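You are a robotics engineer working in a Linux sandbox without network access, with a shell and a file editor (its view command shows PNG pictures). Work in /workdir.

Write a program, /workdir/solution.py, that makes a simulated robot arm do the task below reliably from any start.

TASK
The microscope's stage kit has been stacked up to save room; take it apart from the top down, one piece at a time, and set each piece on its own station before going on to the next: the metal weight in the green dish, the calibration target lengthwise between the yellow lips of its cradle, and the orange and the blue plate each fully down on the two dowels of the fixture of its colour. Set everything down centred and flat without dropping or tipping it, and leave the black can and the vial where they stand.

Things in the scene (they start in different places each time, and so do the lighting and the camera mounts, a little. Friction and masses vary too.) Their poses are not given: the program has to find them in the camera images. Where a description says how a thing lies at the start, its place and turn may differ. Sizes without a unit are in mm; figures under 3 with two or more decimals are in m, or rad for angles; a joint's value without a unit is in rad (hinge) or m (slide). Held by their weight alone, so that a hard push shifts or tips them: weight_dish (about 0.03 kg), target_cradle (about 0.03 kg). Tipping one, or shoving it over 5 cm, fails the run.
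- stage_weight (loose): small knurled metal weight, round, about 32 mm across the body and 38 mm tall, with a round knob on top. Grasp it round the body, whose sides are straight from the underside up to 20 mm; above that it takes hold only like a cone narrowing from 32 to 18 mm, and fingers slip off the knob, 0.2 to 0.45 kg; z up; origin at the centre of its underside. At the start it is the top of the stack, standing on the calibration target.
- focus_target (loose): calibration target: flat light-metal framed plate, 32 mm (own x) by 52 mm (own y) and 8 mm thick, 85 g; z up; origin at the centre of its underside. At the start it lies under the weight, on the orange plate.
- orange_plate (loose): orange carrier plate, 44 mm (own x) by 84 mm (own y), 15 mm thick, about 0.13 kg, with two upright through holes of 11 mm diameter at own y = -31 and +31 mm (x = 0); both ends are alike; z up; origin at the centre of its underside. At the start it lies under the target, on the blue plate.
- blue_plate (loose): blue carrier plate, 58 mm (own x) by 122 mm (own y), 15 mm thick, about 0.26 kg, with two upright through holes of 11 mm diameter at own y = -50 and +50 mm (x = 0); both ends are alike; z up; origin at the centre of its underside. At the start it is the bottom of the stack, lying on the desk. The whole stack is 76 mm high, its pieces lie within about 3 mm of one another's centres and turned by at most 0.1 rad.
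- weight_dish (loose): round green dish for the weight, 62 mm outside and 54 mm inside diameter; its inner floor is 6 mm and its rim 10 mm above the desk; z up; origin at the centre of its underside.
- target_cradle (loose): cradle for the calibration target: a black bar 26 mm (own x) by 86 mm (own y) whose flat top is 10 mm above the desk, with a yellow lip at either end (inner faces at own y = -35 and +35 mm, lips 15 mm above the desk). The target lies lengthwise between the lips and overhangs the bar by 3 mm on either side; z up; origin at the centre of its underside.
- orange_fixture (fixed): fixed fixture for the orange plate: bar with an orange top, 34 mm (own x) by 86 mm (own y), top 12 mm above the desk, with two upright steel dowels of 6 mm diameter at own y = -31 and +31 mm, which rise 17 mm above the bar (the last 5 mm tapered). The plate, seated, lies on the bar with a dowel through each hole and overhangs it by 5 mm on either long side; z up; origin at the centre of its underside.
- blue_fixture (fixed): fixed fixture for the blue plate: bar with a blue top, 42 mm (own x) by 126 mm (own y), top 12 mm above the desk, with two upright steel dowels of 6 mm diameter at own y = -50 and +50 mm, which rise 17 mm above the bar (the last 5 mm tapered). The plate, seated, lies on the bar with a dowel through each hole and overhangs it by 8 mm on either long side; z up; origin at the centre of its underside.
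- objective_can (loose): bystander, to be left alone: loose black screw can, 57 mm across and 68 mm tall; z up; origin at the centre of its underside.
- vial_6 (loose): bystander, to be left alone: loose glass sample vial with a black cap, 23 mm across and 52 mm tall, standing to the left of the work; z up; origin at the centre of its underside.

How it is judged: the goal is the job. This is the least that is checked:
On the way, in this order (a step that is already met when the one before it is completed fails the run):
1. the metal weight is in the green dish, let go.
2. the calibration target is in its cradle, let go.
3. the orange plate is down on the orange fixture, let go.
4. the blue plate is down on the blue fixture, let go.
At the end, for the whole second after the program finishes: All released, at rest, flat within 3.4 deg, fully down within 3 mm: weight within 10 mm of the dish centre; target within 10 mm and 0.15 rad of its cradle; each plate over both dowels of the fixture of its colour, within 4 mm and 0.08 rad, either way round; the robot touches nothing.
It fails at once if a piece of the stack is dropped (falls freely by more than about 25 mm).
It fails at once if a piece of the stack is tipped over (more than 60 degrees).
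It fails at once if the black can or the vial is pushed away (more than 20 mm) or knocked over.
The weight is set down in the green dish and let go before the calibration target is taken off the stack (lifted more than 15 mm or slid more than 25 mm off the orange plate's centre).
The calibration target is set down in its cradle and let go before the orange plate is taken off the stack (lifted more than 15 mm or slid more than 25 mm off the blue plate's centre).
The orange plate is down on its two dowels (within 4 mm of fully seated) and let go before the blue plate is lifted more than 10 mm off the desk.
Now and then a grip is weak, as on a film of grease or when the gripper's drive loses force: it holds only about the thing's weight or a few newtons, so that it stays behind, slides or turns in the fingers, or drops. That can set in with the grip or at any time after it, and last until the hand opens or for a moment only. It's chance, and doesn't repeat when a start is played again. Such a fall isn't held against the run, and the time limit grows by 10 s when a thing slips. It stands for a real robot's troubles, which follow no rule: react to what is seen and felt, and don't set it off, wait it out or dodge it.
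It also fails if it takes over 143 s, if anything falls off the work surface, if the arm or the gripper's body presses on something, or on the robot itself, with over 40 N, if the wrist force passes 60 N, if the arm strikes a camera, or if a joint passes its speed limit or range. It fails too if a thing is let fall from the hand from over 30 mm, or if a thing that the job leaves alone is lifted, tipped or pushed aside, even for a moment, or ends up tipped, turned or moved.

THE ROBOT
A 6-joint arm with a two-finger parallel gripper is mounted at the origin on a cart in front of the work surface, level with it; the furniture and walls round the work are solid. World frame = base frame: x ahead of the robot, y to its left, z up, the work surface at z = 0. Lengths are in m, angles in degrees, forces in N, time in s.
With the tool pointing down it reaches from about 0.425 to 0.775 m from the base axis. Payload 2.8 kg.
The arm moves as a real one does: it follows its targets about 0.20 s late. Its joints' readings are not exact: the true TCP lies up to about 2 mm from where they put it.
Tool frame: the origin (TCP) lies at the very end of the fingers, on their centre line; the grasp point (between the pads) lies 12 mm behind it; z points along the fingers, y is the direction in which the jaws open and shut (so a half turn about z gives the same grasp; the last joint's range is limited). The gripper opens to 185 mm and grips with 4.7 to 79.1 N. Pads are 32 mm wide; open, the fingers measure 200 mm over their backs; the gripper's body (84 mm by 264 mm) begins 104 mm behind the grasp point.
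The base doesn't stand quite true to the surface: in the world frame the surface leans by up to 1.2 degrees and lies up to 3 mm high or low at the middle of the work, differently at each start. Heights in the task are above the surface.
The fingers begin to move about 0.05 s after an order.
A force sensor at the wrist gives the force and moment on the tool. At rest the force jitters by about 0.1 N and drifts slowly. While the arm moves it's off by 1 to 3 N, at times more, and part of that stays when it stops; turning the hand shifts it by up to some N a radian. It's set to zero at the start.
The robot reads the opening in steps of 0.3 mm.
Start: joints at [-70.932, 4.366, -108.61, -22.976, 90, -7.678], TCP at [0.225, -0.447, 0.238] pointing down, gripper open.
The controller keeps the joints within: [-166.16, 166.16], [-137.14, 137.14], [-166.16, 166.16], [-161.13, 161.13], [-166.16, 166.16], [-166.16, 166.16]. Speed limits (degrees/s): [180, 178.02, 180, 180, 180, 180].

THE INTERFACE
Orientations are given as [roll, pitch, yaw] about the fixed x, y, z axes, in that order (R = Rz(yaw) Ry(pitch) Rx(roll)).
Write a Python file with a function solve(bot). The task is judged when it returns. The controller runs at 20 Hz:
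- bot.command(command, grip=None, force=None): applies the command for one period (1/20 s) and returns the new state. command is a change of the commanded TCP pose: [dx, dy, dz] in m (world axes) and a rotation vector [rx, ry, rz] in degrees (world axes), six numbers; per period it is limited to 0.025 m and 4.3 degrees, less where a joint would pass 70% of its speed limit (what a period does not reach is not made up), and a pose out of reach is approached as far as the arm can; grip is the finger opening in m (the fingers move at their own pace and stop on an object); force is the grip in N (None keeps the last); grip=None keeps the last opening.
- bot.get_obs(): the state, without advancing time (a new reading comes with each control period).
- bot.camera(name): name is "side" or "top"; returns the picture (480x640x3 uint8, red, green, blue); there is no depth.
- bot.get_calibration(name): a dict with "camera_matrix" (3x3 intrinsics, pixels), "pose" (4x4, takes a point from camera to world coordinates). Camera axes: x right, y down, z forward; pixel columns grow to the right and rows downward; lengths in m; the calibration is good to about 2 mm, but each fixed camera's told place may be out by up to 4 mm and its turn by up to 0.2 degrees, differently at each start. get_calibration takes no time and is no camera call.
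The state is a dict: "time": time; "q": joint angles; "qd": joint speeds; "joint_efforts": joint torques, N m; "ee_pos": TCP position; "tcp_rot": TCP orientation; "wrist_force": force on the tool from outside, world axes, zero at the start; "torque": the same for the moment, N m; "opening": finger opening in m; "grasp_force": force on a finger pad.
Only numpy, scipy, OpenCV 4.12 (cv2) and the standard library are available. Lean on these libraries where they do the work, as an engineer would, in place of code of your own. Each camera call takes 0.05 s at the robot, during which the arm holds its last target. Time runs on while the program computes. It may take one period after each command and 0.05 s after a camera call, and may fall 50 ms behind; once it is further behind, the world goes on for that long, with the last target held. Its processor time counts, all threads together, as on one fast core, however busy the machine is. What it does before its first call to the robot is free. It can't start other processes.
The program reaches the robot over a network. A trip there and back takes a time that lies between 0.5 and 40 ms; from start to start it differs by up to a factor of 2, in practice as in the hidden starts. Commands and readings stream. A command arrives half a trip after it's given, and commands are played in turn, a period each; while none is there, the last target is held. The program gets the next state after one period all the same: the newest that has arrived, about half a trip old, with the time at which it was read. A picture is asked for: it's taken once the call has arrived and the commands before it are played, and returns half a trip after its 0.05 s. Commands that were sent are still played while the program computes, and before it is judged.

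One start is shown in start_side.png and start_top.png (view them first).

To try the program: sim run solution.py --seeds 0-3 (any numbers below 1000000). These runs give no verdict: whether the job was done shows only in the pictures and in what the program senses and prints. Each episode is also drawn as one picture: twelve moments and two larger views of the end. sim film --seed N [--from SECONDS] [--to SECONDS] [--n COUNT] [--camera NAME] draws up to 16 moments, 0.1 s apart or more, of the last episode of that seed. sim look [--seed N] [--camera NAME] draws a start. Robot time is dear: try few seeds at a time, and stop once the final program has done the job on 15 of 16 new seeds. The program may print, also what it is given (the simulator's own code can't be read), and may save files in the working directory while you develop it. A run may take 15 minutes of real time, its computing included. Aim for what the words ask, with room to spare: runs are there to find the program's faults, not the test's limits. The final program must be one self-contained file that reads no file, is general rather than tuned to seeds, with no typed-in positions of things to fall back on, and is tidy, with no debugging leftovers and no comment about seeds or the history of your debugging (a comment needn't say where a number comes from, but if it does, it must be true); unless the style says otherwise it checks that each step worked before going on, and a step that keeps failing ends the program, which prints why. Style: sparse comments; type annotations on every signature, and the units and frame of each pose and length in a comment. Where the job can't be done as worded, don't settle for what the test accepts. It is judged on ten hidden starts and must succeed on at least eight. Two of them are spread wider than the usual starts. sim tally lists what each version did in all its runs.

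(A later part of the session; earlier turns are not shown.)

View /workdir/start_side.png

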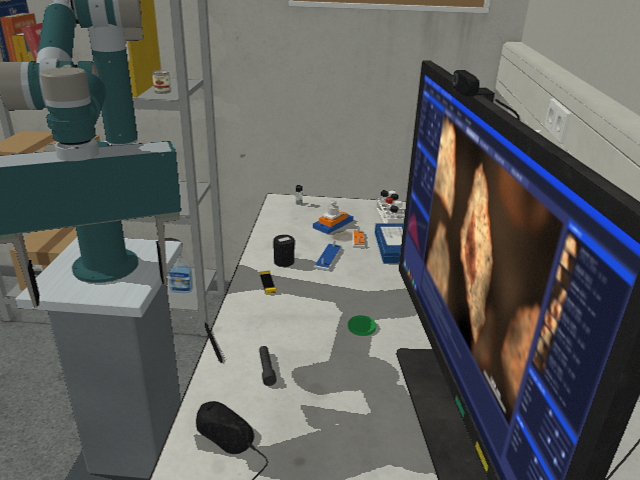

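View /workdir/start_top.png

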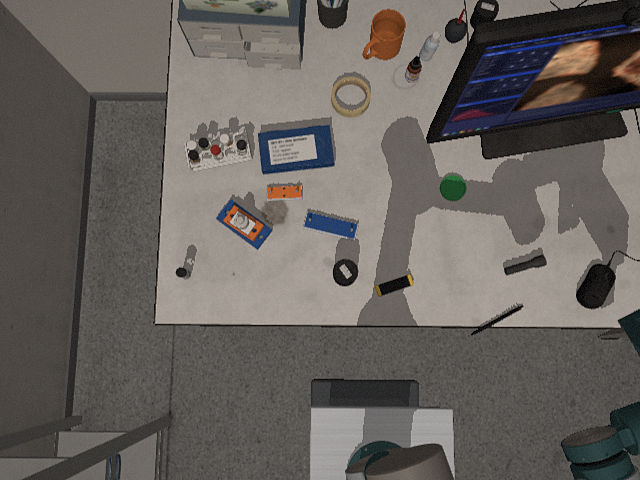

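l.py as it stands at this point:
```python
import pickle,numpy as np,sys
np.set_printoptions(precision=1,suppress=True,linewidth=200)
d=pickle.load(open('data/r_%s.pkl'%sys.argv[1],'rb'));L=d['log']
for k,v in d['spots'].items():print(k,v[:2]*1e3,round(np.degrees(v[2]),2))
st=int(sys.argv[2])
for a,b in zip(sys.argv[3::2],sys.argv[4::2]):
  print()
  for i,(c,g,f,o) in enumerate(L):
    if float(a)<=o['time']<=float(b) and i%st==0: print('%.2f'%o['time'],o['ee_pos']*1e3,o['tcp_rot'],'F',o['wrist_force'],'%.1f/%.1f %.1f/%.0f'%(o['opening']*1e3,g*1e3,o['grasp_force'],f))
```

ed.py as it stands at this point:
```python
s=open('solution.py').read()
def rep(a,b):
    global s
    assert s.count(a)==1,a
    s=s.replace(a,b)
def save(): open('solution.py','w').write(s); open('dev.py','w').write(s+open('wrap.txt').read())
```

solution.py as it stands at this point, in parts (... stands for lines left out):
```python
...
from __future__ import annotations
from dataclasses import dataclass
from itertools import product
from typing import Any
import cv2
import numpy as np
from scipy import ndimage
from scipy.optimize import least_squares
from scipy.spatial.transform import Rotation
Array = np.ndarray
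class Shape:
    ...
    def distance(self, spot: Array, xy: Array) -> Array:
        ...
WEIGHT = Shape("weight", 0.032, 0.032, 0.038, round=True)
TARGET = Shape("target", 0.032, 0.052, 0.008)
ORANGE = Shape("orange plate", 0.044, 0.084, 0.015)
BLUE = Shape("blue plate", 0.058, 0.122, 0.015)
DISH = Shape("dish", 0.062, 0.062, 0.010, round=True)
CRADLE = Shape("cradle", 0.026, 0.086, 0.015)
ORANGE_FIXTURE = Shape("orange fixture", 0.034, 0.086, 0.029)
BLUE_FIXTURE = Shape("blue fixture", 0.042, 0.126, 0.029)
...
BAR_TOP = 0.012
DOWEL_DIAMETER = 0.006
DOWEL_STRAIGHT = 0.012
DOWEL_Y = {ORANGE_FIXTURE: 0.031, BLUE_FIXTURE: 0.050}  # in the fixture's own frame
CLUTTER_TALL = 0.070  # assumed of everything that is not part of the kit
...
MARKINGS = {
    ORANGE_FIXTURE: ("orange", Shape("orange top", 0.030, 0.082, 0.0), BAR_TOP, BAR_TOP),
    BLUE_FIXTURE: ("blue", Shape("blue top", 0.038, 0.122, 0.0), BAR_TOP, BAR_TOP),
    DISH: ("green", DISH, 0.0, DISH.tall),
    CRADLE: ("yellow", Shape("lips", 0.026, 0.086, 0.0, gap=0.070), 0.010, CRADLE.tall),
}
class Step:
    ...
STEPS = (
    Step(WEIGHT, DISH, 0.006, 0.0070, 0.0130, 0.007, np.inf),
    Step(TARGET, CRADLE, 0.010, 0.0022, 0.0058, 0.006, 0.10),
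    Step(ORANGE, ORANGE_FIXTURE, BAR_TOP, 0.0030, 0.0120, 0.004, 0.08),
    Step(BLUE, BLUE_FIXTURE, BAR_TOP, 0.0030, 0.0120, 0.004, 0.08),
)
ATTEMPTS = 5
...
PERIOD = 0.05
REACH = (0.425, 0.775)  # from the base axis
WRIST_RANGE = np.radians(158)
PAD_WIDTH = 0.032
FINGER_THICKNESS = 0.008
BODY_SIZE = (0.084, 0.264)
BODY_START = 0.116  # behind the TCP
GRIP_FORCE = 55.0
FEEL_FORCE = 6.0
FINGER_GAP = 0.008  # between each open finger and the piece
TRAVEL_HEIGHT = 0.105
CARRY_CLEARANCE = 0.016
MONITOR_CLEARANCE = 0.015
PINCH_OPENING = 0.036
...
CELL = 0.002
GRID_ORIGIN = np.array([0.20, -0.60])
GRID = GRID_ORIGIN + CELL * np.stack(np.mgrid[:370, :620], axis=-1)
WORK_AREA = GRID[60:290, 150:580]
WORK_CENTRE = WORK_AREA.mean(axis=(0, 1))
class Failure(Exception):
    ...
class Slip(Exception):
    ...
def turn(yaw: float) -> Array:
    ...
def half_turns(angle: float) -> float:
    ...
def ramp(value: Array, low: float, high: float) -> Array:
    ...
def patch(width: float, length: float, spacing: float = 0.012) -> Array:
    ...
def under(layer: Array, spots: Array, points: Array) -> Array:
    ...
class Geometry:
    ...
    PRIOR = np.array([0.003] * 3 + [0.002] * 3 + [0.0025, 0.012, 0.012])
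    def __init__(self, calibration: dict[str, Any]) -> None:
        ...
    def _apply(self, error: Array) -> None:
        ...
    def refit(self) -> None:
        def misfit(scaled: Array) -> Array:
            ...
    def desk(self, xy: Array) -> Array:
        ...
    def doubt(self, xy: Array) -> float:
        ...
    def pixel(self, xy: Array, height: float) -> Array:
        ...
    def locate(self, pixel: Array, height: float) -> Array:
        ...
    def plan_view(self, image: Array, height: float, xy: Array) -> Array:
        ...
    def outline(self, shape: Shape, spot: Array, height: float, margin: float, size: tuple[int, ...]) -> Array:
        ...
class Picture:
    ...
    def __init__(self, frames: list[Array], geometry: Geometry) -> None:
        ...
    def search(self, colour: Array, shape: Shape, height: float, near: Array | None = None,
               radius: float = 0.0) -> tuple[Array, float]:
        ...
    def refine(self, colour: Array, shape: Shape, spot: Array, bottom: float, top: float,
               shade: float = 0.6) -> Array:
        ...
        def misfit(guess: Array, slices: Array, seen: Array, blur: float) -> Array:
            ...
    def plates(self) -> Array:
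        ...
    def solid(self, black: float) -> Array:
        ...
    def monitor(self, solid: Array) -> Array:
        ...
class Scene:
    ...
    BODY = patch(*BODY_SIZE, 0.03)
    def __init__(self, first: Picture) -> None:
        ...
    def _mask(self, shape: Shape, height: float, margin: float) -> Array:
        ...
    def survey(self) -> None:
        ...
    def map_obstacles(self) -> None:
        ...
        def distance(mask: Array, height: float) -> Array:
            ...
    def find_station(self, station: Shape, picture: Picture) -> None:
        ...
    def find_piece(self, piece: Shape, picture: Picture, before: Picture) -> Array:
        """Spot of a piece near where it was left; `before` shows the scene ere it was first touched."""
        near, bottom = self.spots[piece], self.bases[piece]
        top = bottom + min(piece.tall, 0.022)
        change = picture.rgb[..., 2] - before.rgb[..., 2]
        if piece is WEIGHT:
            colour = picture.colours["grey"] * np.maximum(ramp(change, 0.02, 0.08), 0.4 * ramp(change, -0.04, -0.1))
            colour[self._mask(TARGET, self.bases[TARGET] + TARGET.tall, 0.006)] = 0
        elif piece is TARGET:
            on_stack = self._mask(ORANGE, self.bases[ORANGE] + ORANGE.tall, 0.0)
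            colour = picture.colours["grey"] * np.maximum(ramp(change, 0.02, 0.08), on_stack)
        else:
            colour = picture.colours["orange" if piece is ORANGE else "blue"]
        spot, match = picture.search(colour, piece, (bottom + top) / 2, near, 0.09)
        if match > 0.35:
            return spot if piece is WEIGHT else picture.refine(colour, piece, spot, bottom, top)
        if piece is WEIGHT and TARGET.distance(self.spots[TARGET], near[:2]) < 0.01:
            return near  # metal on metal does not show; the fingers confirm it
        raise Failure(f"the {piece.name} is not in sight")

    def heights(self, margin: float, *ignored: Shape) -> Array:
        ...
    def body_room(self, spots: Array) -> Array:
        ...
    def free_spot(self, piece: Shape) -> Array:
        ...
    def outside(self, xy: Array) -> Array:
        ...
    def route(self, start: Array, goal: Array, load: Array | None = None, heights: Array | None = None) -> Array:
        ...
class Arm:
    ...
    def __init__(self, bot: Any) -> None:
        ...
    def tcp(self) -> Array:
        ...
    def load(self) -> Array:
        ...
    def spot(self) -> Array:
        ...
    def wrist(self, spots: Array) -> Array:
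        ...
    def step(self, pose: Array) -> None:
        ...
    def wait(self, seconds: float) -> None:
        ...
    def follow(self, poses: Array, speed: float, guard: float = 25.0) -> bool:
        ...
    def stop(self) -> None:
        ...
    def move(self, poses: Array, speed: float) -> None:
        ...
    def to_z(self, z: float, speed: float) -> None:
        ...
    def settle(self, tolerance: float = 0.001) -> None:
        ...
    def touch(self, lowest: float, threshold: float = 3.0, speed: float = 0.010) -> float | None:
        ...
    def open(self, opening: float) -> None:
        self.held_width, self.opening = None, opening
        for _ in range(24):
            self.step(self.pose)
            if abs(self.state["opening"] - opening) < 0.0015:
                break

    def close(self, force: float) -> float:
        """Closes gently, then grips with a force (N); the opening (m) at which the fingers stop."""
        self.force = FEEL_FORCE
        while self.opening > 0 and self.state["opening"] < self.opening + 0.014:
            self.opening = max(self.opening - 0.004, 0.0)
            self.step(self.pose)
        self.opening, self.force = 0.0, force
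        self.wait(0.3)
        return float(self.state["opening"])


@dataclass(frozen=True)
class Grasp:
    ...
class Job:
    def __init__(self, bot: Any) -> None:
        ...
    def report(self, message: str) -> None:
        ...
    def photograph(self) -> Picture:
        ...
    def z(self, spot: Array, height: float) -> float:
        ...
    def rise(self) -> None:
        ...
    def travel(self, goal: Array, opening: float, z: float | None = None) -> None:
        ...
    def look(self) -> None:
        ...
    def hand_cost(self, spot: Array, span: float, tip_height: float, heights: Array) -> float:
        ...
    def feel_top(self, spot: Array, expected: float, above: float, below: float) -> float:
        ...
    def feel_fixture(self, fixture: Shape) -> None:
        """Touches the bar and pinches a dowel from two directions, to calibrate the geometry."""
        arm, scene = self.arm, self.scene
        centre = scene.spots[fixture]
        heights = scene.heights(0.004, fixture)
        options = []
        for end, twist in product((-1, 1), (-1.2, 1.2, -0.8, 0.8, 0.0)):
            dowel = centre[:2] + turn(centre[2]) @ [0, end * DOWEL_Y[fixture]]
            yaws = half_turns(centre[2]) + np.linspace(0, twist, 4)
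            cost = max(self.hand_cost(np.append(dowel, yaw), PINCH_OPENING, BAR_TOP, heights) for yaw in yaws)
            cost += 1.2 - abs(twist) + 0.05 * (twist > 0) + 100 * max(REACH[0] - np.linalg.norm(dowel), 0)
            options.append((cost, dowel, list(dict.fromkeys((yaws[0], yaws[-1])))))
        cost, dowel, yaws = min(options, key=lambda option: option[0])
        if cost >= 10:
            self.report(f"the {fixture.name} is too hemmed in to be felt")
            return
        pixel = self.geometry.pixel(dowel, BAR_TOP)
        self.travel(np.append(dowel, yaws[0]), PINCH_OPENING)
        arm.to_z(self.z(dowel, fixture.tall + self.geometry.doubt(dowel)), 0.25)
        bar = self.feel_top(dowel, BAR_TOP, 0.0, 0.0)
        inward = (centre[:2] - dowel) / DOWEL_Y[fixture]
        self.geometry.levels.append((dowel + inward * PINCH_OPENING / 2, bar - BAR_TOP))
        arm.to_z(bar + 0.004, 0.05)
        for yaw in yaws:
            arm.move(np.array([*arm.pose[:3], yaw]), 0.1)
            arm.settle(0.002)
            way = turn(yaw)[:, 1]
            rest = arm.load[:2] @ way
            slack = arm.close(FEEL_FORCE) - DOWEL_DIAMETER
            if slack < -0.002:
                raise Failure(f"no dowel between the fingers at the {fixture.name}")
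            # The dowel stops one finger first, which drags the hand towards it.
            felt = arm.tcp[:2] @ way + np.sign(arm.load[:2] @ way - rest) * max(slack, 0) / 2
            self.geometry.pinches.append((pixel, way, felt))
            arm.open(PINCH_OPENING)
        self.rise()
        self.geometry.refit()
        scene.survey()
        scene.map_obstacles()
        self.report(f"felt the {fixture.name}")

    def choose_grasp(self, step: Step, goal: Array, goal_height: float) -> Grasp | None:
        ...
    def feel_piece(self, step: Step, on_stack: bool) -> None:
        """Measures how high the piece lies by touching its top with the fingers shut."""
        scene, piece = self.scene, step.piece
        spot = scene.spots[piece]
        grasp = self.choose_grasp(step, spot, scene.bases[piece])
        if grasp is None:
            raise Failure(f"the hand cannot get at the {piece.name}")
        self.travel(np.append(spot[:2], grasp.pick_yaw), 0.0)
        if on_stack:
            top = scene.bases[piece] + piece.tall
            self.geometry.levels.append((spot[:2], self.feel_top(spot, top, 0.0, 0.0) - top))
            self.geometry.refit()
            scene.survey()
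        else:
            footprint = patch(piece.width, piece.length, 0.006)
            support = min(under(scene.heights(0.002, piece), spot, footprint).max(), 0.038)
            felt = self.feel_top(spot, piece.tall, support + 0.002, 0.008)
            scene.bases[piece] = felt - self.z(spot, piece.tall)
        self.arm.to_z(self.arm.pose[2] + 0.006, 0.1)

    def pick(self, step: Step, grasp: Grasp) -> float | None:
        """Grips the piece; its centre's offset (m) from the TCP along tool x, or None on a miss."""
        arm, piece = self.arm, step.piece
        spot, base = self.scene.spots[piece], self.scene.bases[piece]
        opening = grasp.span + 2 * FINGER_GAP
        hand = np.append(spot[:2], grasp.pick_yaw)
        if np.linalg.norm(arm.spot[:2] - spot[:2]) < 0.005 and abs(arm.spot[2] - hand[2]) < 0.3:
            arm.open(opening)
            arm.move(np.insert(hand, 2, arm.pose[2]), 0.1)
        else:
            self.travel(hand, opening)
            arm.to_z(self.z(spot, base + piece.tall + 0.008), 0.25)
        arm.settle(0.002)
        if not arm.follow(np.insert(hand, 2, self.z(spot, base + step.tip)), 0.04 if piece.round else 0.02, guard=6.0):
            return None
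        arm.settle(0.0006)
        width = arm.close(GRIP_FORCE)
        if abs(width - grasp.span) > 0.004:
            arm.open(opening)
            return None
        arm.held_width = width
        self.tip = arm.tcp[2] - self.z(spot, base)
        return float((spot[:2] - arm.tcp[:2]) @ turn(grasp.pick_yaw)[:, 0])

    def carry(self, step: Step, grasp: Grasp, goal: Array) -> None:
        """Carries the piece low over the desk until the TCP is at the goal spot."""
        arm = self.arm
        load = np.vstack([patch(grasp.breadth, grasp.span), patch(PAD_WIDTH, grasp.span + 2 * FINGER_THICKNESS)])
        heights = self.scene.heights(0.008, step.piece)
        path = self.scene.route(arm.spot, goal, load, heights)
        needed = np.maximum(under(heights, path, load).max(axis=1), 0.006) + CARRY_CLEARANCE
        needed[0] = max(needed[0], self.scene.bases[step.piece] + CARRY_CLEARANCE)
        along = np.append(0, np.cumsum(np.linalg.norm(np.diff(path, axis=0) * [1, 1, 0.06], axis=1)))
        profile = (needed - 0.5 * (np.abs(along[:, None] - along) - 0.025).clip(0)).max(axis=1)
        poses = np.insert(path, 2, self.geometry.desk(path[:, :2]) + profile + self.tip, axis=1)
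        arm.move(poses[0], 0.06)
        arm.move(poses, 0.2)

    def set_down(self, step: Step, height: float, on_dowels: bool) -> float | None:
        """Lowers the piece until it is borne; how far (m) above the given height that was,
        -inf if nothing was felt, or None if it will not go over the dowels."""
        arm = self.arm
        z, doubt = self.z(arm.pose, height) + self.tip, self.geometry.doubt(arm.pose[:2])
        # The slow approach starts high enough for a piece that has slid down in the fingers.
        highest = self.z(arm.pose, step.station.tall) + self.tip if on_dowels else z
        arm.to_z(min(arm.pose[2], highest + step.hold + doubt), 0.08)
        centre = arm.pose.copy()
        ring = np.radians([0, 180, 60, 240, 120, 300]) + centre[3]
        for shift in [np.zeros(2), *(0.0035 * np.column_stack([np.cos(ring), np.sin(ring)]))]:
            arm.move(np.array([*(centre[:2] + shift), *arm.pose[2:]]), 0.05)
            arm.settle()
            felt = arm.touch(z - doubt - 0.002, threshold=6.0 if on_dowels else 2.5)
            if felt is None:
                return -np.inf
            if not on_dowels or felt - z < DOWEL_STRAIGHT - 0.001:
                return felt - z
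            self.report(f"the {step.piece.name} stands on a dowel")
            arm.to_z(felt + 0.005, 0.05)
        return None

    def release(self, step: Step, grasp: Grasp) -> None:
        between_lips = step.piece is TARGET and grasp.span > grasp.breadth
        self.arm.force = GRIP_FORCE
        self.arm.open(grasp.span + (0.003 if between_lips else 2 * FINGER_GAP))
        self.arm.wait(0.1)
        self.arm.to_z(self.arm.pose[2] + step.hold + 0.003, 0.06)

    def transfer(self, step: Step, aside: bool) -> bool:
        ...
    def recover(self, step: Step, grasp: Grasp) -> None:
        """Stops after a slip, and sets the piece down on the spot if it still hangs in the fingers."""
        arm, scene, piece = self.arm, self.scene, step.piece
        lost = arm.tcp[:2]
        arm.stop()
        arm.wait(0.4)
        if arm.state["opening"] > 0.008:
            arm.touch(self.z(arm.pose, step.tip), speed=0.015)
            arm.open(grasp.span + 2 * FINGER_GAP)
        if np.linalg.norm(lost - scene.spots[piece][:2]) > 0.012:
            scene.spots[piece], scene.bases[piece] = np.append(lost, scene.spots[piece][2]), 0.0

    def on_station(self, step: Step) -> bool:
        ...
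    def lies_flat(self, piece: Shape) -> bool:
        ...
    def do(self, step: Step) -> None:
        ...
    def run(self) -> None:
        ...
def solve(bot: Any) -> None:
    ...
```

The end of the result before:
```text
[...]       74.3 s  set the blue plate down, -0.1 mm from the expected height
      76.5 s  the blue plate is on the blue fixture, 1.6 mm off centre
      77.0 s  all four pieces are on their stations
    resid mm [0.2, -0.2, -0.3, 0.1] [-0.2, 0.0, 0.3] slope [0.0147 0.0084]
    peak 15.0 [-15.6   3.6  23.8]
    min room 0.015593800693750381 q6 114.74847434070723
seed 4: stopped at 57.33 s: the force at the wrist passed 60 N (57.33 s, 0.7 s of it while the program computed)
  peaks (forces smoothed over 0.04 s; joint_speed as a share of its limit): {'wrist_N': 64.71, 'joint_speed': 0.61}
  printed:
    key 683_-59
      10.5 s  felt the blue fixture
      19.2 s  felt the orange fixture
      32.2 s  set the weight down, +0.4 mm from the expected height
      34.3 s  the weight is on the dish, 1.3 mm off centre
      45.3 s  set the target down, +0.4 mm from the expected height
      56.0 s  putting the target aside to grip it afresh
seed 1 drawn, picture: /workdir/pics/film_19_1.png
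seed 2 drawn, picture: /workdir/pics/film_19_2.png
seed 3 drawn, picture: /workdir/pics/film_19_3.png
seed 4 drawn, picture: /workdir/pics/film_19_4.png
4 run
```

```bash
cd /workdir; sim film --seed 4 --from 42 --to 57.3 --n 16 --camera side; sim film --seed 1 --from 40 --to 84.7 --n 16 --camera top;  python3 l.py 591_323 3 36 46; ls data
```

View /workdir/pics/film_19_4.png

View /workdir/pics/film_19_1.png

```text
picture: /workdir/pics/part_0_4.png
picture: /workdir/pics/part_1_1.png
orange fixture [433.8  89.1] -17.86
blue fixture [424.2 286. ] -16.44
dish [ 423.5 -129.8] 0.0
cradle [588.3 -73.4] -13.92
blue plate [425.6 285.3] -16.49
weight [ 426.4 -133. ] 0.0
target [588.7 -74.3] -13.84
orange plate [435.9  88.2] -18.01

36.02 [560.4 226.  123. ] [180.    0.5 -99.6] F [-0.2  0.3  1.3] 48.0/48.0 0.0/55
36.17 [577.6 276.5 114.3] [ 180.     0.5 -102. ] F [-0.2  2.1 -0.6] 48.0/48.0 0.0/55
36.33 [586.5 304.6 109.1] [-180.     0.5 -103.3] F [-0.6  1.2  0.4] 48.0/48.0 0.0/55
36.48 [588.1 312.7 100.8] [ 179.9    0.4 -103.8] F [-1.2 -1.2 -0.4] 48.0/48.0 0.0/55
36.62 [592.1 316.2  85.5] [-179.7    0.7 -103.9] F [-0.4 -0.4  0.7] 48.0/48.0 0.0/55
36.77 [591.  316.1  63.7] [-180.     0.6 -104. ] F [-0.6 -0.6 -0.8] 48.0/48.0 0.0/55
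36.92 [589.9 316.5  52.5] [ 179.9    0.6 -104. ] F [-0.8 -0.8 -0.6] 48.0/48.0 0.0/55
37.08 [589.9 317.3  50.9] [-180.     0.7 -103.9] F [-0.6 -0.5  0. ] 48.0/48.0 0.0/55
37.23 [589.7 317.6  50.2] [-180.     0.7 -103.9] F [-0.6 -0.7 -0. ] 48.0/48.0 0.0/55
37.38 [589.4 317.6  49.6] [ 180.     0.6 -103.9] F [-0.9 -0.3  0.1] 48.0/48.0 0.0/55
37.52 [589.4 317.6  48.8] [ 180.     0.7 -103.9] F [-0.7 -0.6  0.4] 48.0/48.0 0.0/55
37.67 [589.2 317.6  46.2] [ 179.9    0.6 -103.9] F [-0.8 -0.7  0.1] 48.0/48.0 0.0/55
37.83 [589.1 317.6  43.3] [ 179.9    0.6 -103.9] F [-0.4 -0.7  0.1] 48.0/48.0 0.0/55
37.98 [589.1 317.5  40.3] [ 179.9    0.6 -103.9] F [-0.7 -0.5  0.5] 48.0/48.0 0.0/55
38.12 [589.1 317.5  37.5] [ 179.9    0.6 -103.9] F [-0.6 -0.8 -0.1] 48.0/48.0 0.0/55
38.27 [589.  317.5  35.7] [ 179.9    0.6 -103.9] F [-0.9 -0.8 -0.1] 48.0/48.0 0.0/55
38.42 [589.1 317.6  35.5] [ 179.9    0.6 -103.9] F [-0.6 -0.7  0.1] 48.0/48.0 0.0/55
38.58 [589.2 317.6  35.5] [ 179.9    0.6 -103.9] F [-0.7 -0.7  0.1] 48.0/48.0 0.0/55
38.73 [589.2 317.6  35.5] [ 179.9    0.6 -103.9] F [-0.7 -0.7  0.1] 48.0/48.0 0.0/55
38.88 [589.1 317.5  35.4] [ 179.9    0.6 -103.9] F [-0.6 -0.7  0.2] 48.0/48.0 0.0/55
39.02 [589.1 317.6  35.4] [ 179.9    0.6 -103.9] F [-0.6 -0.7  0.2] 43.1/36.0 0.0/6
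39.17 [589.1 317.6  35.4] [ 179.9    0.6 -103.9] F [-0.2 -0.8 -0.1] 31.8/24.0 6.5/6
39.33 [589.1 317.6  35.4] [ 179.9    0.6 -103.9] F [-0.6 -0.8 -0. ] 31.2/0.0 55.0/55
39.48 [589.1 317.6  35.4] [ 179.9    0.6 -103.9] F [-0.8 -0.7  0.1] 31.2/0.0 55.0/55
39.62 [589.1 317.6  35.3] [ 179.9    0.6 -103.9] F [-0.7 -0.8 -0. ] 31.2/0.0 55.0/55
39.77 [589.1 317.6  35.4] [ 179.9    0.6 -103.9] F [-0.6 -0.7  0. ] 31.2/0.0 55.0/55
39.92 [587.3 316.8  37.2] [ 179.7    0.4 -103.9] F [-1.  -0.7 -1.2] 31.2/0.0 55.0/55
40.08 [587.1 316.7  45.4] [ 179.7    0.5 -103.9] F [-1.2 -0.9 -0.4] 31.2/0.0 55.0/55
40.23 [587.9 317.   52.5] [-179.9    0.7 -103.9] F [0.5 0.4 0.6] 31.2/0.0 55.0/55
40.38 [579.2 307.2  52.3] [ 179.9    0.6 -103.7] F [-0.1  0.3 -0.8] 31.2/0.0 55.0/55
40.52 [565.9 287.6  51.9] [ 179.9    0.6 -103.7] F [-1.  -0.1 -0.6] 31.2/0.0 55.0/55
40.67 [550.7 264.   51.3] [ 179.9    0.6 -103.8] F [-0.6 -0.2 -0.3] 31.2/0.0 55.0/55
40.83 [536.4 239.5  47.1] [ 180.     0.6 -103.8] F [-0.4 -0.7 -0. ] 31.2/0.0 55.0/55
40.98 [523.5 214.8  38.5] [ 179.9    0.6 -103.8] F [-1.  -0.6 -0.6] 31.2/0.0 55.0/55
41.12 [512.5 188.8  30.4] [ 179.8    0.6 -103.8] F [-0.6 -0.1 -1.2] 31.8/0.0 10.2/55
41.27 [504.8 161.   26.7] [ 179.8    0.6 -103.8] F [-1.  -1.  -0.5] 31.8/0.0 10.2/55
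41.42 [501.4 132.1  25.8] [ 179.8    0.6 -103.8] F [-1.1 -1.  -1.7] 31.8/0.0 10.2/55
41.58 [502.5 102.9  25.3] [ 179.8    0.6 -103.8] F [-0.7 -1.4 -0.6] 31.8/0.0 10.2/55
41.73 [507.1  74.2  25.2] [ 179.9    0.6 -103.8] F [-1.8 -0.4 -0.9] 31.8/0.0 10.2/55
41.88 [516.5  46.6  26.9] [-179.9    0.6 -103.8] F [-1.4 -0.6 -1.4] 31.8/0.0 10.2/55
42.02 [528.7  20.3  29. ] [-179.9    0.6 -103.9] F [-0.9 -0.8 -1. ] 31.8/0.0 10.2/55
42.17 [543.1  -4.9  32.2] [-179.9    0.6 -103.9] F [-0.3 -0.1 -0.9] 31.8/0.0 10.2/55
42.33 [559.1 -29.4  34.4] [-179.9    0.6 -103.9] F [-0.4 -1.2 -0.2] 31.8/0.0 10.2/55
42.48 [574.1 -51.4  34.7] [-179.8    0.6 -103.9] F [-1.  -1.5 -1.3] 31.8/0.0 10.2/55
42.62 [583.8 -65.7  34.5] [-179.8    0.6 -103.9] F [-0.4 -1.7 -1.2] 31.8/0.0 10.2/55
42.77 [587.  -71.5  30.4] [ 180.     0.6 -103.9] F [-0.5 -0.7 -0.1] 31.8/0.0 10.2/55
42.92 [586.2 -72.8  22.1] [ 179.6    0.6 -104. ] F [-0.5 -0.7 -1.3] 31.8/0.0 10.2/55
43.08 [587.3 -73.6  20.4] [ 179.8    0.6 -104. ] F [-0.8 -0.6 -0.9] 31.8/0.0 10.2/55
43.23 [588.1 -74.1  20.8] [ 179.9    0.6 -104. ] F [-0.7 -0.6 -0.8] 31.8/0.0 10.2/55
43.38 [588.4 -74.2  20.2] [ 179.9    0.6 -104. ] F [-0.5 -0.6 -0.9] 31.8/0.0 10.2/55
43.52 [588.6 -74.2  18.9] [ 180.     0.6 -104. ] F [-0.6 -0.5 -0.6] 31.8/0.0 10.2/55
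43.67 [588.9 -74.3  17.6] [ 180.     0.6 -104. ] F [-0.8 -0.4 -0.7] 31.8/0.0 10.2/55
43.83 [589.2 -74.4  16.2] [-180.     0.6 -104. ] F [-0.5 -0.4 -0.7] 31.8/0.0 10.2/55
43.98 [589.4 -74.4  14.9] [-180.     0.6 -104. ] F [-0.7 -0.8 -0.9] 31.8/0.0 10.2/55
44.12 [589.7 -74.5  13.6] [-179.9    0.6 -104. ] F [-0.5 -0.8 -0.7] 31.8/0.0 10.2/55
44.27 [589.8 -74.5  12.2] [-179.9    0.6 -104. ] F [-0.5 -0.5 -0.6] 31.8/0.0 10.2/55
44.42 [588.9 -74.3  10. ] [ 180.     0.6 -104. ] F [-0.9 -0.3 -0.3] 31.8/0.0 10.2/55
44.58 [588.9 -74.3   8.7] [-180.     0.6 -104. ] F [-0.9 -0.7  1.1] 31.8/0.0 10.2/55
44.73 [588.8 -74.3   7.1] [ 180.     0.6 -104. ] F [-0.3 -0.6  1.1] 31.8/0.0 10.2/55
44.88 [588.6 -74.3   5.4] [ 180.     0.6 -104. ] F [-0.5 -0.6  1.2] 31.8/0.0 10.2/55
45.02 [588.4 -74.2   3.7] [ 179.9    0.6 -104. ] F [-0.7 -0.7 -0.2] 34.0/48.0 0.0/55
45.17 [588.1 -74.1   2.6] [ 179.9    0.6 -104. ] F [-0.7 -0.6 -0. ] 47.1/48.0 0.0/55
45.33 [588.2 -74.2   2.6] [ 179.9    0.6 -104. ] F [-0.8 -0.4  0. ] 48.0/48.0 0.0/55
45.48 [588.2 -74.2   2.6] [ 179.9    0.6 -104. ] F [-0.7 -0.5 -0.1] 48.0/48.0 0.0/55
45.62 [587.4 -73.9   5.7] [ 179.8    0.6 -104. ] F [-1. -1. -0.] 48.0/48.0 0.0/55
45.77 [586.4 -73.7  12.3] [ 179.7    0.6 -104. ] F [-1.  -0.8 -0.6] 48.0/48.0 0.0/55
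45.92 [585.6 -73.5  27.3] [ 179.5    0.6 -104. ] F [-1.1 -0.7 -1.1] 48.0/48.0 0.0/55
exp.pkl
p_0.pkl
p_1.pkl
p_1799220967051094164.pkl
p_1799220967061998994.pkl
p_1799220968660891468.pkl
p_1799220968860947267.pkl
p_1799220974861589779.pkl
p_1799220976044317238.pkl
p_1799220977335747671.pkl
p_1799220977357413370.pkl
p_1799220981113275046.pkl
p_1799220982167840133.pkl
r_507_20.pkl
r_542_-163.pkl
r_591_323.pkl
r_649_46.pkl
```

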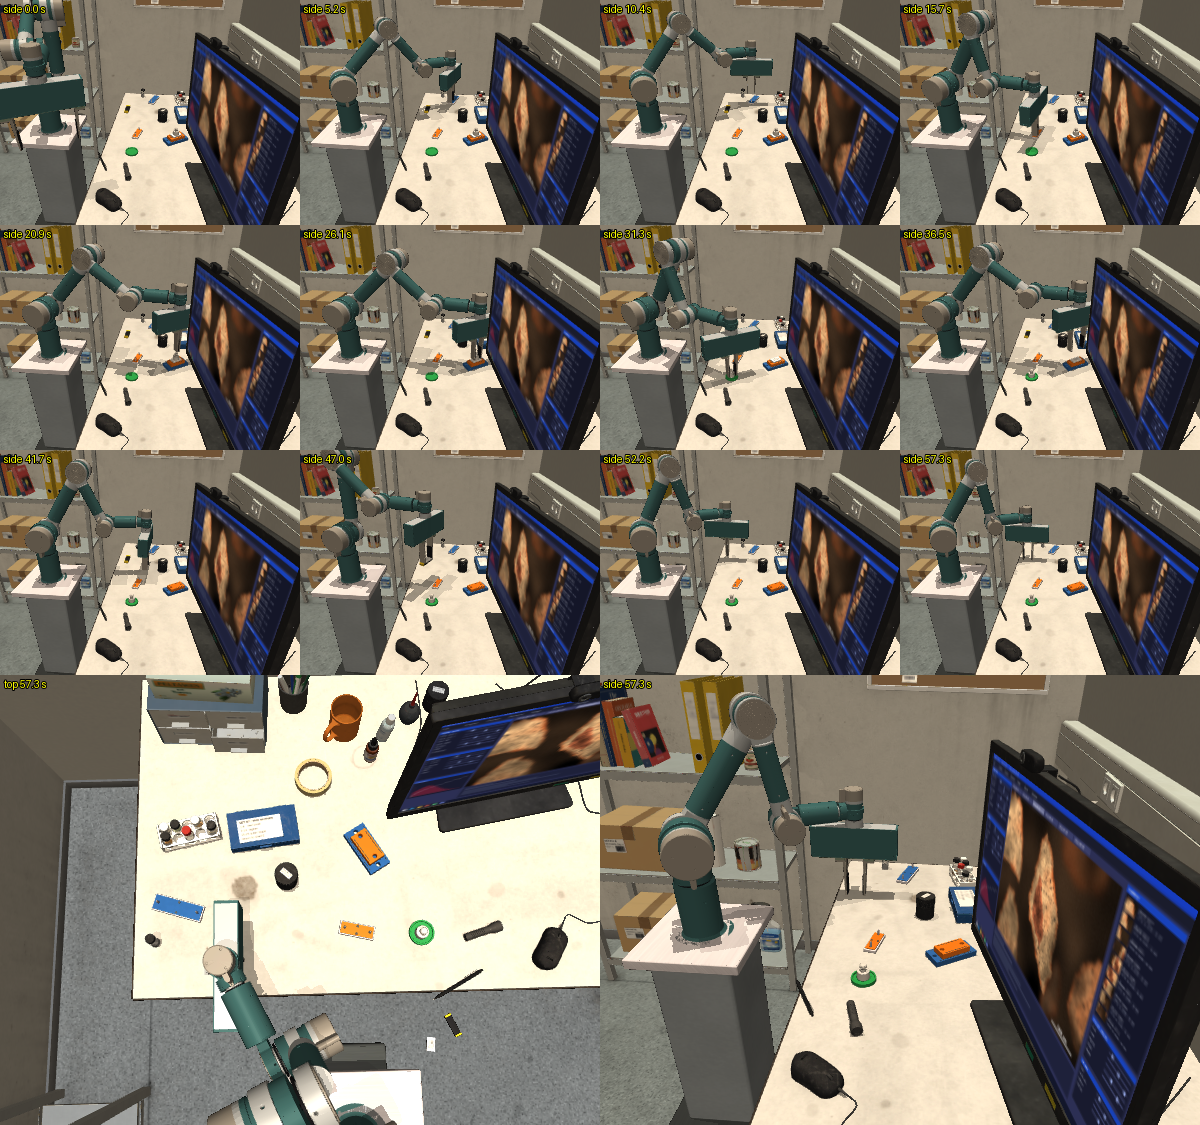

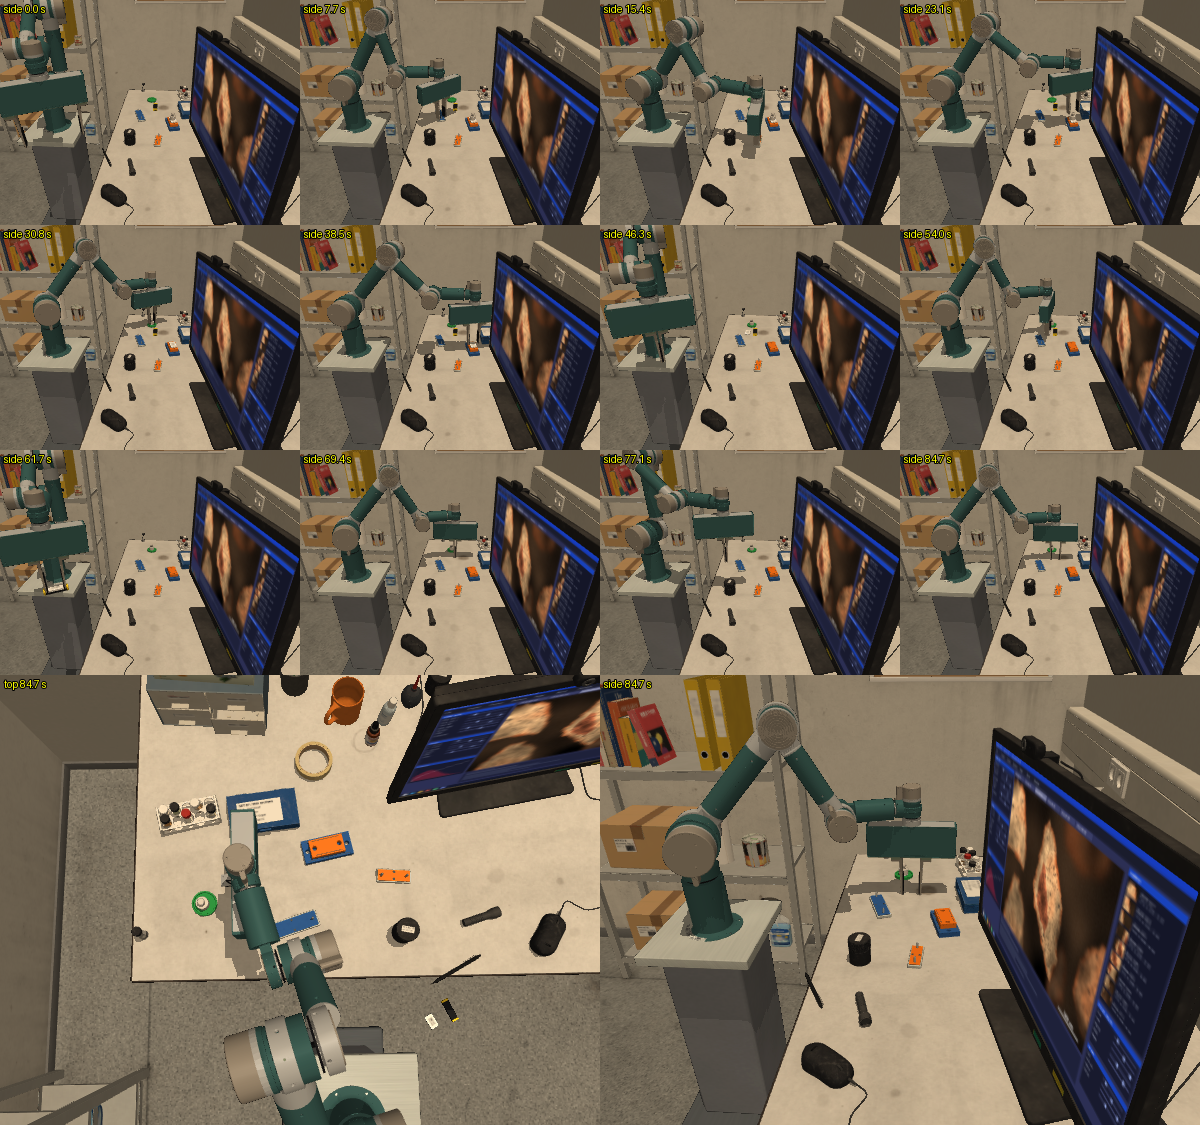

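```bash
cd /workdir; python3 - <<'E'
from ed import *
rep('''    def close(self, force: float) -> float:
        """Closes gently, then grips with a force (N); the opening (m) at which the fingers stop."""
        self.force = FEEL_FORCE
        while self.opening > 0 and self.state["opening"] < self.opening + 0.014:
            self.opening = max(self.opening - 0.004, 0.0)
            self.step(self.pose)
        self.opening, self.force = 0.0, force
''','''    def close(self, least: float, force: float) -> float:
        """Closes gently towards an opening (m), then grips with a force (N); the opening reached."""
        self.force = FEEL_FORCE
        while self.opening > least and self.state["opening"] < self.opening + 0.014:
            self.opening = max(self.opening - 0.004, least)
            self.step(self.pose)
        self.opening, self.force = least, force
''')
rep("arm.close(FEEL_FORCE)","arm.close(0.0, FEEL_FORCE)")
rep('''        opening = grasp.span + 2 * FINGER_GAP
        hand =''','''        opening = grasp.span + (3 if piece.round else 2) * FINGER_GAP
        hand =''')
rep('''            arm.to_z(self.z(spot, base + piece.tall + 0.008), 0.25)
        arm.settle(0.002)
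        if not arm.follow(np.insert(hand, 2, self.z(spot, base + step.tip)), 0.04 if piece.round else 0.02, guard=6.0):
            return None
        arm.settle(0.0006)
        width = arm.close(GRIP_FORCE)
''','''            arm.to_z(self.z(spot, base + piece.tall + 0.005), 0.25)
        arm.settle(0.002)
        if piece.round:
            arm.follow(np.insert(hand, 2, self.z(spot, base + step.tip + step.hold)), 0.03, guard=4.0)
        if not arm.follow(np.insert(hand, 2, self.z(spot, base + step.tip)), 0.012, guard=4.0):
            if arm.tcp[2] > self.z(spot, base + step.tip + step.hold - 0.004):
                return None
            arm.to_z(arm.pose[2] + 0.001, 0.02)
        arm.settle(0.0006)
        width = arm.close(grasp.span - 0.008, GRIP_FORCE)
''')
rep('''        needed = np.maximum(under(heights, path, load).max(axis=1), 0.006) + CARRY_CLEARANCE
        needed[0] = max(needed[0], self.scene.bases[step.piece] + CARRY_CLEARANCE)
''','''        below = under(heights, path, load).max(axis=1)
        below[0] = max(below[0], self.scene.bases[step.piece])
        # High enough that the fingers would pass over the piece if it fell.
        needed = below + max(CARRY_CLEARANCE, step.piece.tall - step.tip + 0.003)
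''')
rep('''        between_lips = step.piece is TARGET and grasp.span > grasp.breadth
        self.arm.force = GRIP_FORCE
        self.arm.open(grasp.span + (0.003 if between_lips else 2 * FINGER_GAP))
        self.arm.wait(0.1)
        self.arm.to_z(self.arm.pose[2] + step.hold + 0.003, 0.06)
''','''        # Fingers at the target's ends would wedge between the cradle's lips if opened by 3 mm.
        between_lips = step.piece is TARGET and grasp.span > grasp.breadth
        self.arm.open(grasp.span + (0.0009 if between_lips else 2 * FINGER_GAP))
        self.arm.wait(0.2 if between_lips else 0.05)
        self.arm.to_z(self.arm.pose[2] + step.piece.tall - step.tip + 0.003, 0.015 if between_lips else 0.08)
''')
rep('''        if arm.state["opening"] > 0.008:
            arm.touch(self.z(arm.pose, step.tip), speed=0.015)
''','''        if arm.state["opening"] > arm.opening + 0.0015:
            arm.touch(self.z(arm.pose, step.tip))
''')
rep('''            scene.bases[piece] = felt - self.z(spot, piece.tall)
''','''            scene.bases[piece] = felt - self.z(spot, piece.tall)
            if scene.bases[piece] < -self.geometry.doubt(spot[:2]) - 0.002:
                raise Failure(f"the {piece.name} is not standing where it seemed to be")
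''')
rep("spot, match = picture.search(colour, piece, (bottom + top) / 2, near, 0.09)","spot, match = picture.search(colour, piece, top if piece.round else (bottom + top) / 2, near, 0.09)")
rep("arm.to_z(min(arm.pose[2], highest + step.hold + doubt), 0.08)","arm.to_z(min(arm.pose[2], highest + step.hold + doubt), 0.06)")
w=open('wrap.txt').read()
w=w.replace("        j.run()\n","""        r0=j.report
        def rp(m):
            r0(m);pickle.dump(dict(log=log,pics=pics,cal=bot.get_calibration('top'),lv=j.geometry.levels,pn=j.geometry.pinches,spots={k.name:v for k,v in j.scene.spots.items()}),open('data/r_%s.pkl'%key,'wb'))
        j.report=rp
        j.run()
""")
w=w.replace("    print('min room'","""    ev=[];last=None
    for c,gr,f,o in log:
        weak=f==GRIP_FORCE and 0<gr<o['opening']-.003 and o['grasp_force']<45 and last is not None and last[3]['grasp_force']>50 and last[1]==gr
        if weak: ev.append((round(o['time'],1),round(o['grasp_force'],1)))
        last=(c,gr,f,o)
    print('force lost',ev)
    print('min room'""")
open('wrap.txt','w').write(w)
save()
E
python3 l.py 507_20 4 24 31; sim run dev.py --seeds 4,9 || sim run dev.py --seeds 4
```

```text
orange fixture [626.5  94. ] -13.47
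blue fixture [428.5 -83.2] 3.33
dish [ 601.6 -149.9] -0.0
cradle [477.1 302.2] 0.73
blue plate [429.7 -84.2] 3.31
weight [ 600.7 -148.9] 0.0
target [477.6 301.3] 1.93
orange plate [627.4  93.7] -13.17

24.18 [507.7  21.5  64.6] [-179.    -0.2  -53.8] F [-0.   0.2 -0.1] 48.0/48.0 0.0/6
24.38 [507.6  21.5  56.5] [-179.1   -0.2  -53.8] F [ 0.2  0.1 -0.1] 48.0/48.0 0.0/6
24.57 [507.6  21.5  48.7] [-179.1   -0.2  -53.8] F [-0.4  0.2  0.2] 48.0/48.0 0.0/6
24.77 [507.3  21.5  43.4] [-179.1   -0.2  -53.8] F [-0.  -0.  -0.2] 48.0/48.0 0.0/6
24.98 [507.7  21.5  43.2] [-179.    -0.2  -53.8] F [ 0.   0.3 -0.2] 48.0/48.0 0.0/6
25.18 [507.7  21.5  43. ] [-179.    -0.2  -53.8] F [-0.2  0.3 -0.2] 48.0/48.0 0.0/6
25.38 [507.6  21.5  42.9] [-179.1   -0.2  -53.8] F [-0.1  0.2 -0.2] 48.0/48.0 0.0/6
25.57 [507.6  21.5  42.9] [-179.1   -0.2  -53.8] F [-0.3  0.3 -0.2] 39.0/32.0 0.0/6
25.77 [507.6  21.5  42.8] [-179.1   -0.2  -53.8] F [-0.2  0.2 -0.5] 30.9/16.0 6.0/6
25.98 [507.6  21.5  42.9] [-179.    -0.2  -53.8] F [-0.3 -0.1 -0.6] 30.0/0.0 55.0/55
26.18 [507.6  21.5  42.8] [-179.1   -0.2  -53.8] F [-0.3  0.1 -0.6] 30.0/0.0 55.0/55
26.38 [505.3  21.7  43.8] [-179.3    0.   -53.8] F [ 0.2 -0.2 -4.2] 30.0/0.0 55.0/55
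26.57 [505.8  21.7  54.5] [-179.2   -0.1  -53.8] F [-0.4  0.  -2.4] 30.0/0.0 55.0/55
26.77 [510.5  15.8  59.5] [-179.    -0.2  -53.4] F [-0.2  1.1 -4.2] 30.0/0.0 55.0/55
26.98 [523.7  -6.5  61.5] [-178.9   -0.4  -52.3] F [-0.5  0.4 -3.4] 30.0/0.0 55.0/55
27.18 [541.2 -37.8  58.6] [-178.9   -0.5  -50.8] F [-0.2  0.  -3.1] 30.0/0.0 55.0/55
27.38 [558.3 -69.4  47.9] [-179.    -0.5  -49.2] F [-0.1  0.6 -2.7] 30.0/0.0 55.0/55
27.57 [ 575.  -101.1   36.9] [-179.    -0.4  -47.6] F [ 0.2 -0.2 -4.9] 30.0/0.0 55.0/55
27.77 [ 591.7 -131.6   33.8] [-179.    -0.5  -46.1] F [-0.2 -1.3 -2.9] 30.0/0.0 55.0/55
27.98 [ 600.6 -147.9   33. ] [-179.    -0.5  -45.3] F [ 0.5 -0.8 -3.3] 30.0/0.0 55.0/55
28.18 [ 601.4 -149.9   29.3] [-179.1   -0.3  -45. ] F [ 0.   0.3 -3.7] 30.0/0.0 55.0/55
28.38 [ 601.7 -150.1   28.5] [-179.1   -0.3  -45. ] F [-0.1  0.2 -3.1] 30.0/0.0 55.0/55
28.57 [ 601.1 -150.1   26.7] [-179.2   -0.2  -45. ] F [-0.2  0.5 -3.7] 30.0/0.0 55.0/55
28.77 [ 602.  -150.6   25.4] [-179.1   -0.3  -45. ] F [-0.   0.3 -3.1] 30.0/0.0 55.0/55
28.98 [ 602.6 -150.9   23.9] [-179.1   -0.4  -45. ] F [-0.2  0.2 -3.3] 30.0/0.0 55.0/55
29.18 [ 603.1 -151.    22.3] [-179.    -0.5  -45. ] F [-0.2  0.2 -3.4] 30.0/0.0 55.0/55
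29.38 [ 603.5 -151.2   20.6] [-179.    -0.5  -45. ] F [ 0.1  0.1 -2.7] 30.0/0.0 55.0/55
29.57 [ 602.5 -150.8   17.8] [-179.1   -0.4  -45. ] F [-0.3  0.5 -3.2] 30.0/0.0 55.0/55
29.77 [ 602.2 -150.7   15.6] [-179.1   -0.4  -45. ] F [-0.1  0.5 -3.2] 30.0/0.0 55.0/55
29.98 [ 602.3 -150.7   13.8] [-179.1   -0.4  -45. ] F [-1.   0.2  1.9] 30.0/0.0 55.0/55
30.18 [ 602.8 -150.9   13.7] [-179.    -0.5  -45. ] F [-0.  -0.1  0.6] 40.2/48.0 0.0/55
30.38 [ 601.8 -150.5   13.2] [-179.1   -0.3  -45. ] F [-0.1  0.1 -0.3] 47.7/48.0 0.0/55
30.57 [ 601.5 -150.5   15.2] [-179.1   -0.3  -45. ] F [-0.1 -0.1 -0.4] 48.0/48.0 0.0/55
30.77 [ 600.5 -150.1   22.5] [-179.2   -0.2  -45. ] F [0.  0.  0.3] 48.0/48.0 0.0/55
30.98 [ 600.6 -150.1   30.9] [-179.2   -0.2  -45. ] F [-0.3  0.3 -0.1] 48.0/48.0 0.0/55
seed 4: ran (87.06 s, 1.68 s of it while the program computed)
  peaks (forces smoothed over 0.04 s; joint_speed as a share of its limit): {'wrist_N': 30.76, 'joint_speed': 0.61}
  printed:
    key 683_-59
      10.5 s  felt the blue fixture
      19.3 s  felt the orange fixture
      34.3 s  set the weight down, +0.3 mm from the expected height
      36.3 s  the weight is on the dish, 3.0 mm off centre
      48.0 s  set the target down, +0.3 mm from the expected height
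      51.0 s  the target is on the cradle, 0.7 mm off centre
      64.1 s  set the orange plate down, +0.3 mm from the expected height
      66.5 s  the orange plate is on the orange fixture, 1.3 mm off centre
      81.5 s  set the blue plate down, -0.1 mm from the expected height
      84.8 s  the blue plate is on the blue fixture, 1.1 mm off centre
      85.5 s  all four pieces are on their stations
    resid mm [-0.3, 0.2, 0.3, -0.3] [-0.0, -0.2, 0.1] slope [-0.0113 -0.0032]
    peak 14.6 [-13.2   1.4  27.1]
    force lost []
    min room 0.014000000432133675 q6 114.28501791892965
seed 9: ran (102.81 s, 1.8 s of it while the program computed)
  peaks (forces smoothed over 0.04 s; joint_speed as a share of its limit): {'wrist_N': 26.6, 'joint_speed': 0.45}
  printed:
    key 511_195
       9.8 s  felt the orange fixture
      19.2 s  felt the blue fixture
      26.5 s  the weight slipped
      44.1 s  set the weight down, +0.3 mm from the expected height
      46.4 s  the weight is on the dish, 3.3 mm off centre
      57.7 s  set the target down, -1.0 mm from the expected height
      60.2 s  the target is on the cradle, 3.0 mm off centre
      74.5 s  set the orange plate down, -0.2 mm from the expected height
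      76.8 s  the orange plate is on the orange fixture, 2.1 mm off centre
      89.8 s  set the blue plate down, +5.8 mm from the expected height
     100.1 s  the blue plate is on the blue fixture, 2.1 mm off centre
     101.2 s  all four pieces are on their stations
    resid mm [0.2, 0.0, -0.2, 0.1] [-0.0, 0.2, -0.2] slope [-0.0088 -0.0077]
    peak 5.1 [-14.6   6.4  23. ]
    force lost [(26.0, 23.4), (84.3, 41.1)]
    min room 0.03200000151991844 q6 116.90139670034299
seed 4 drawn, picture: /workdir/pics/film_21_4.png
seed 9 drawn, picture: /workdir/pics/film_21_9.png
2 run
```

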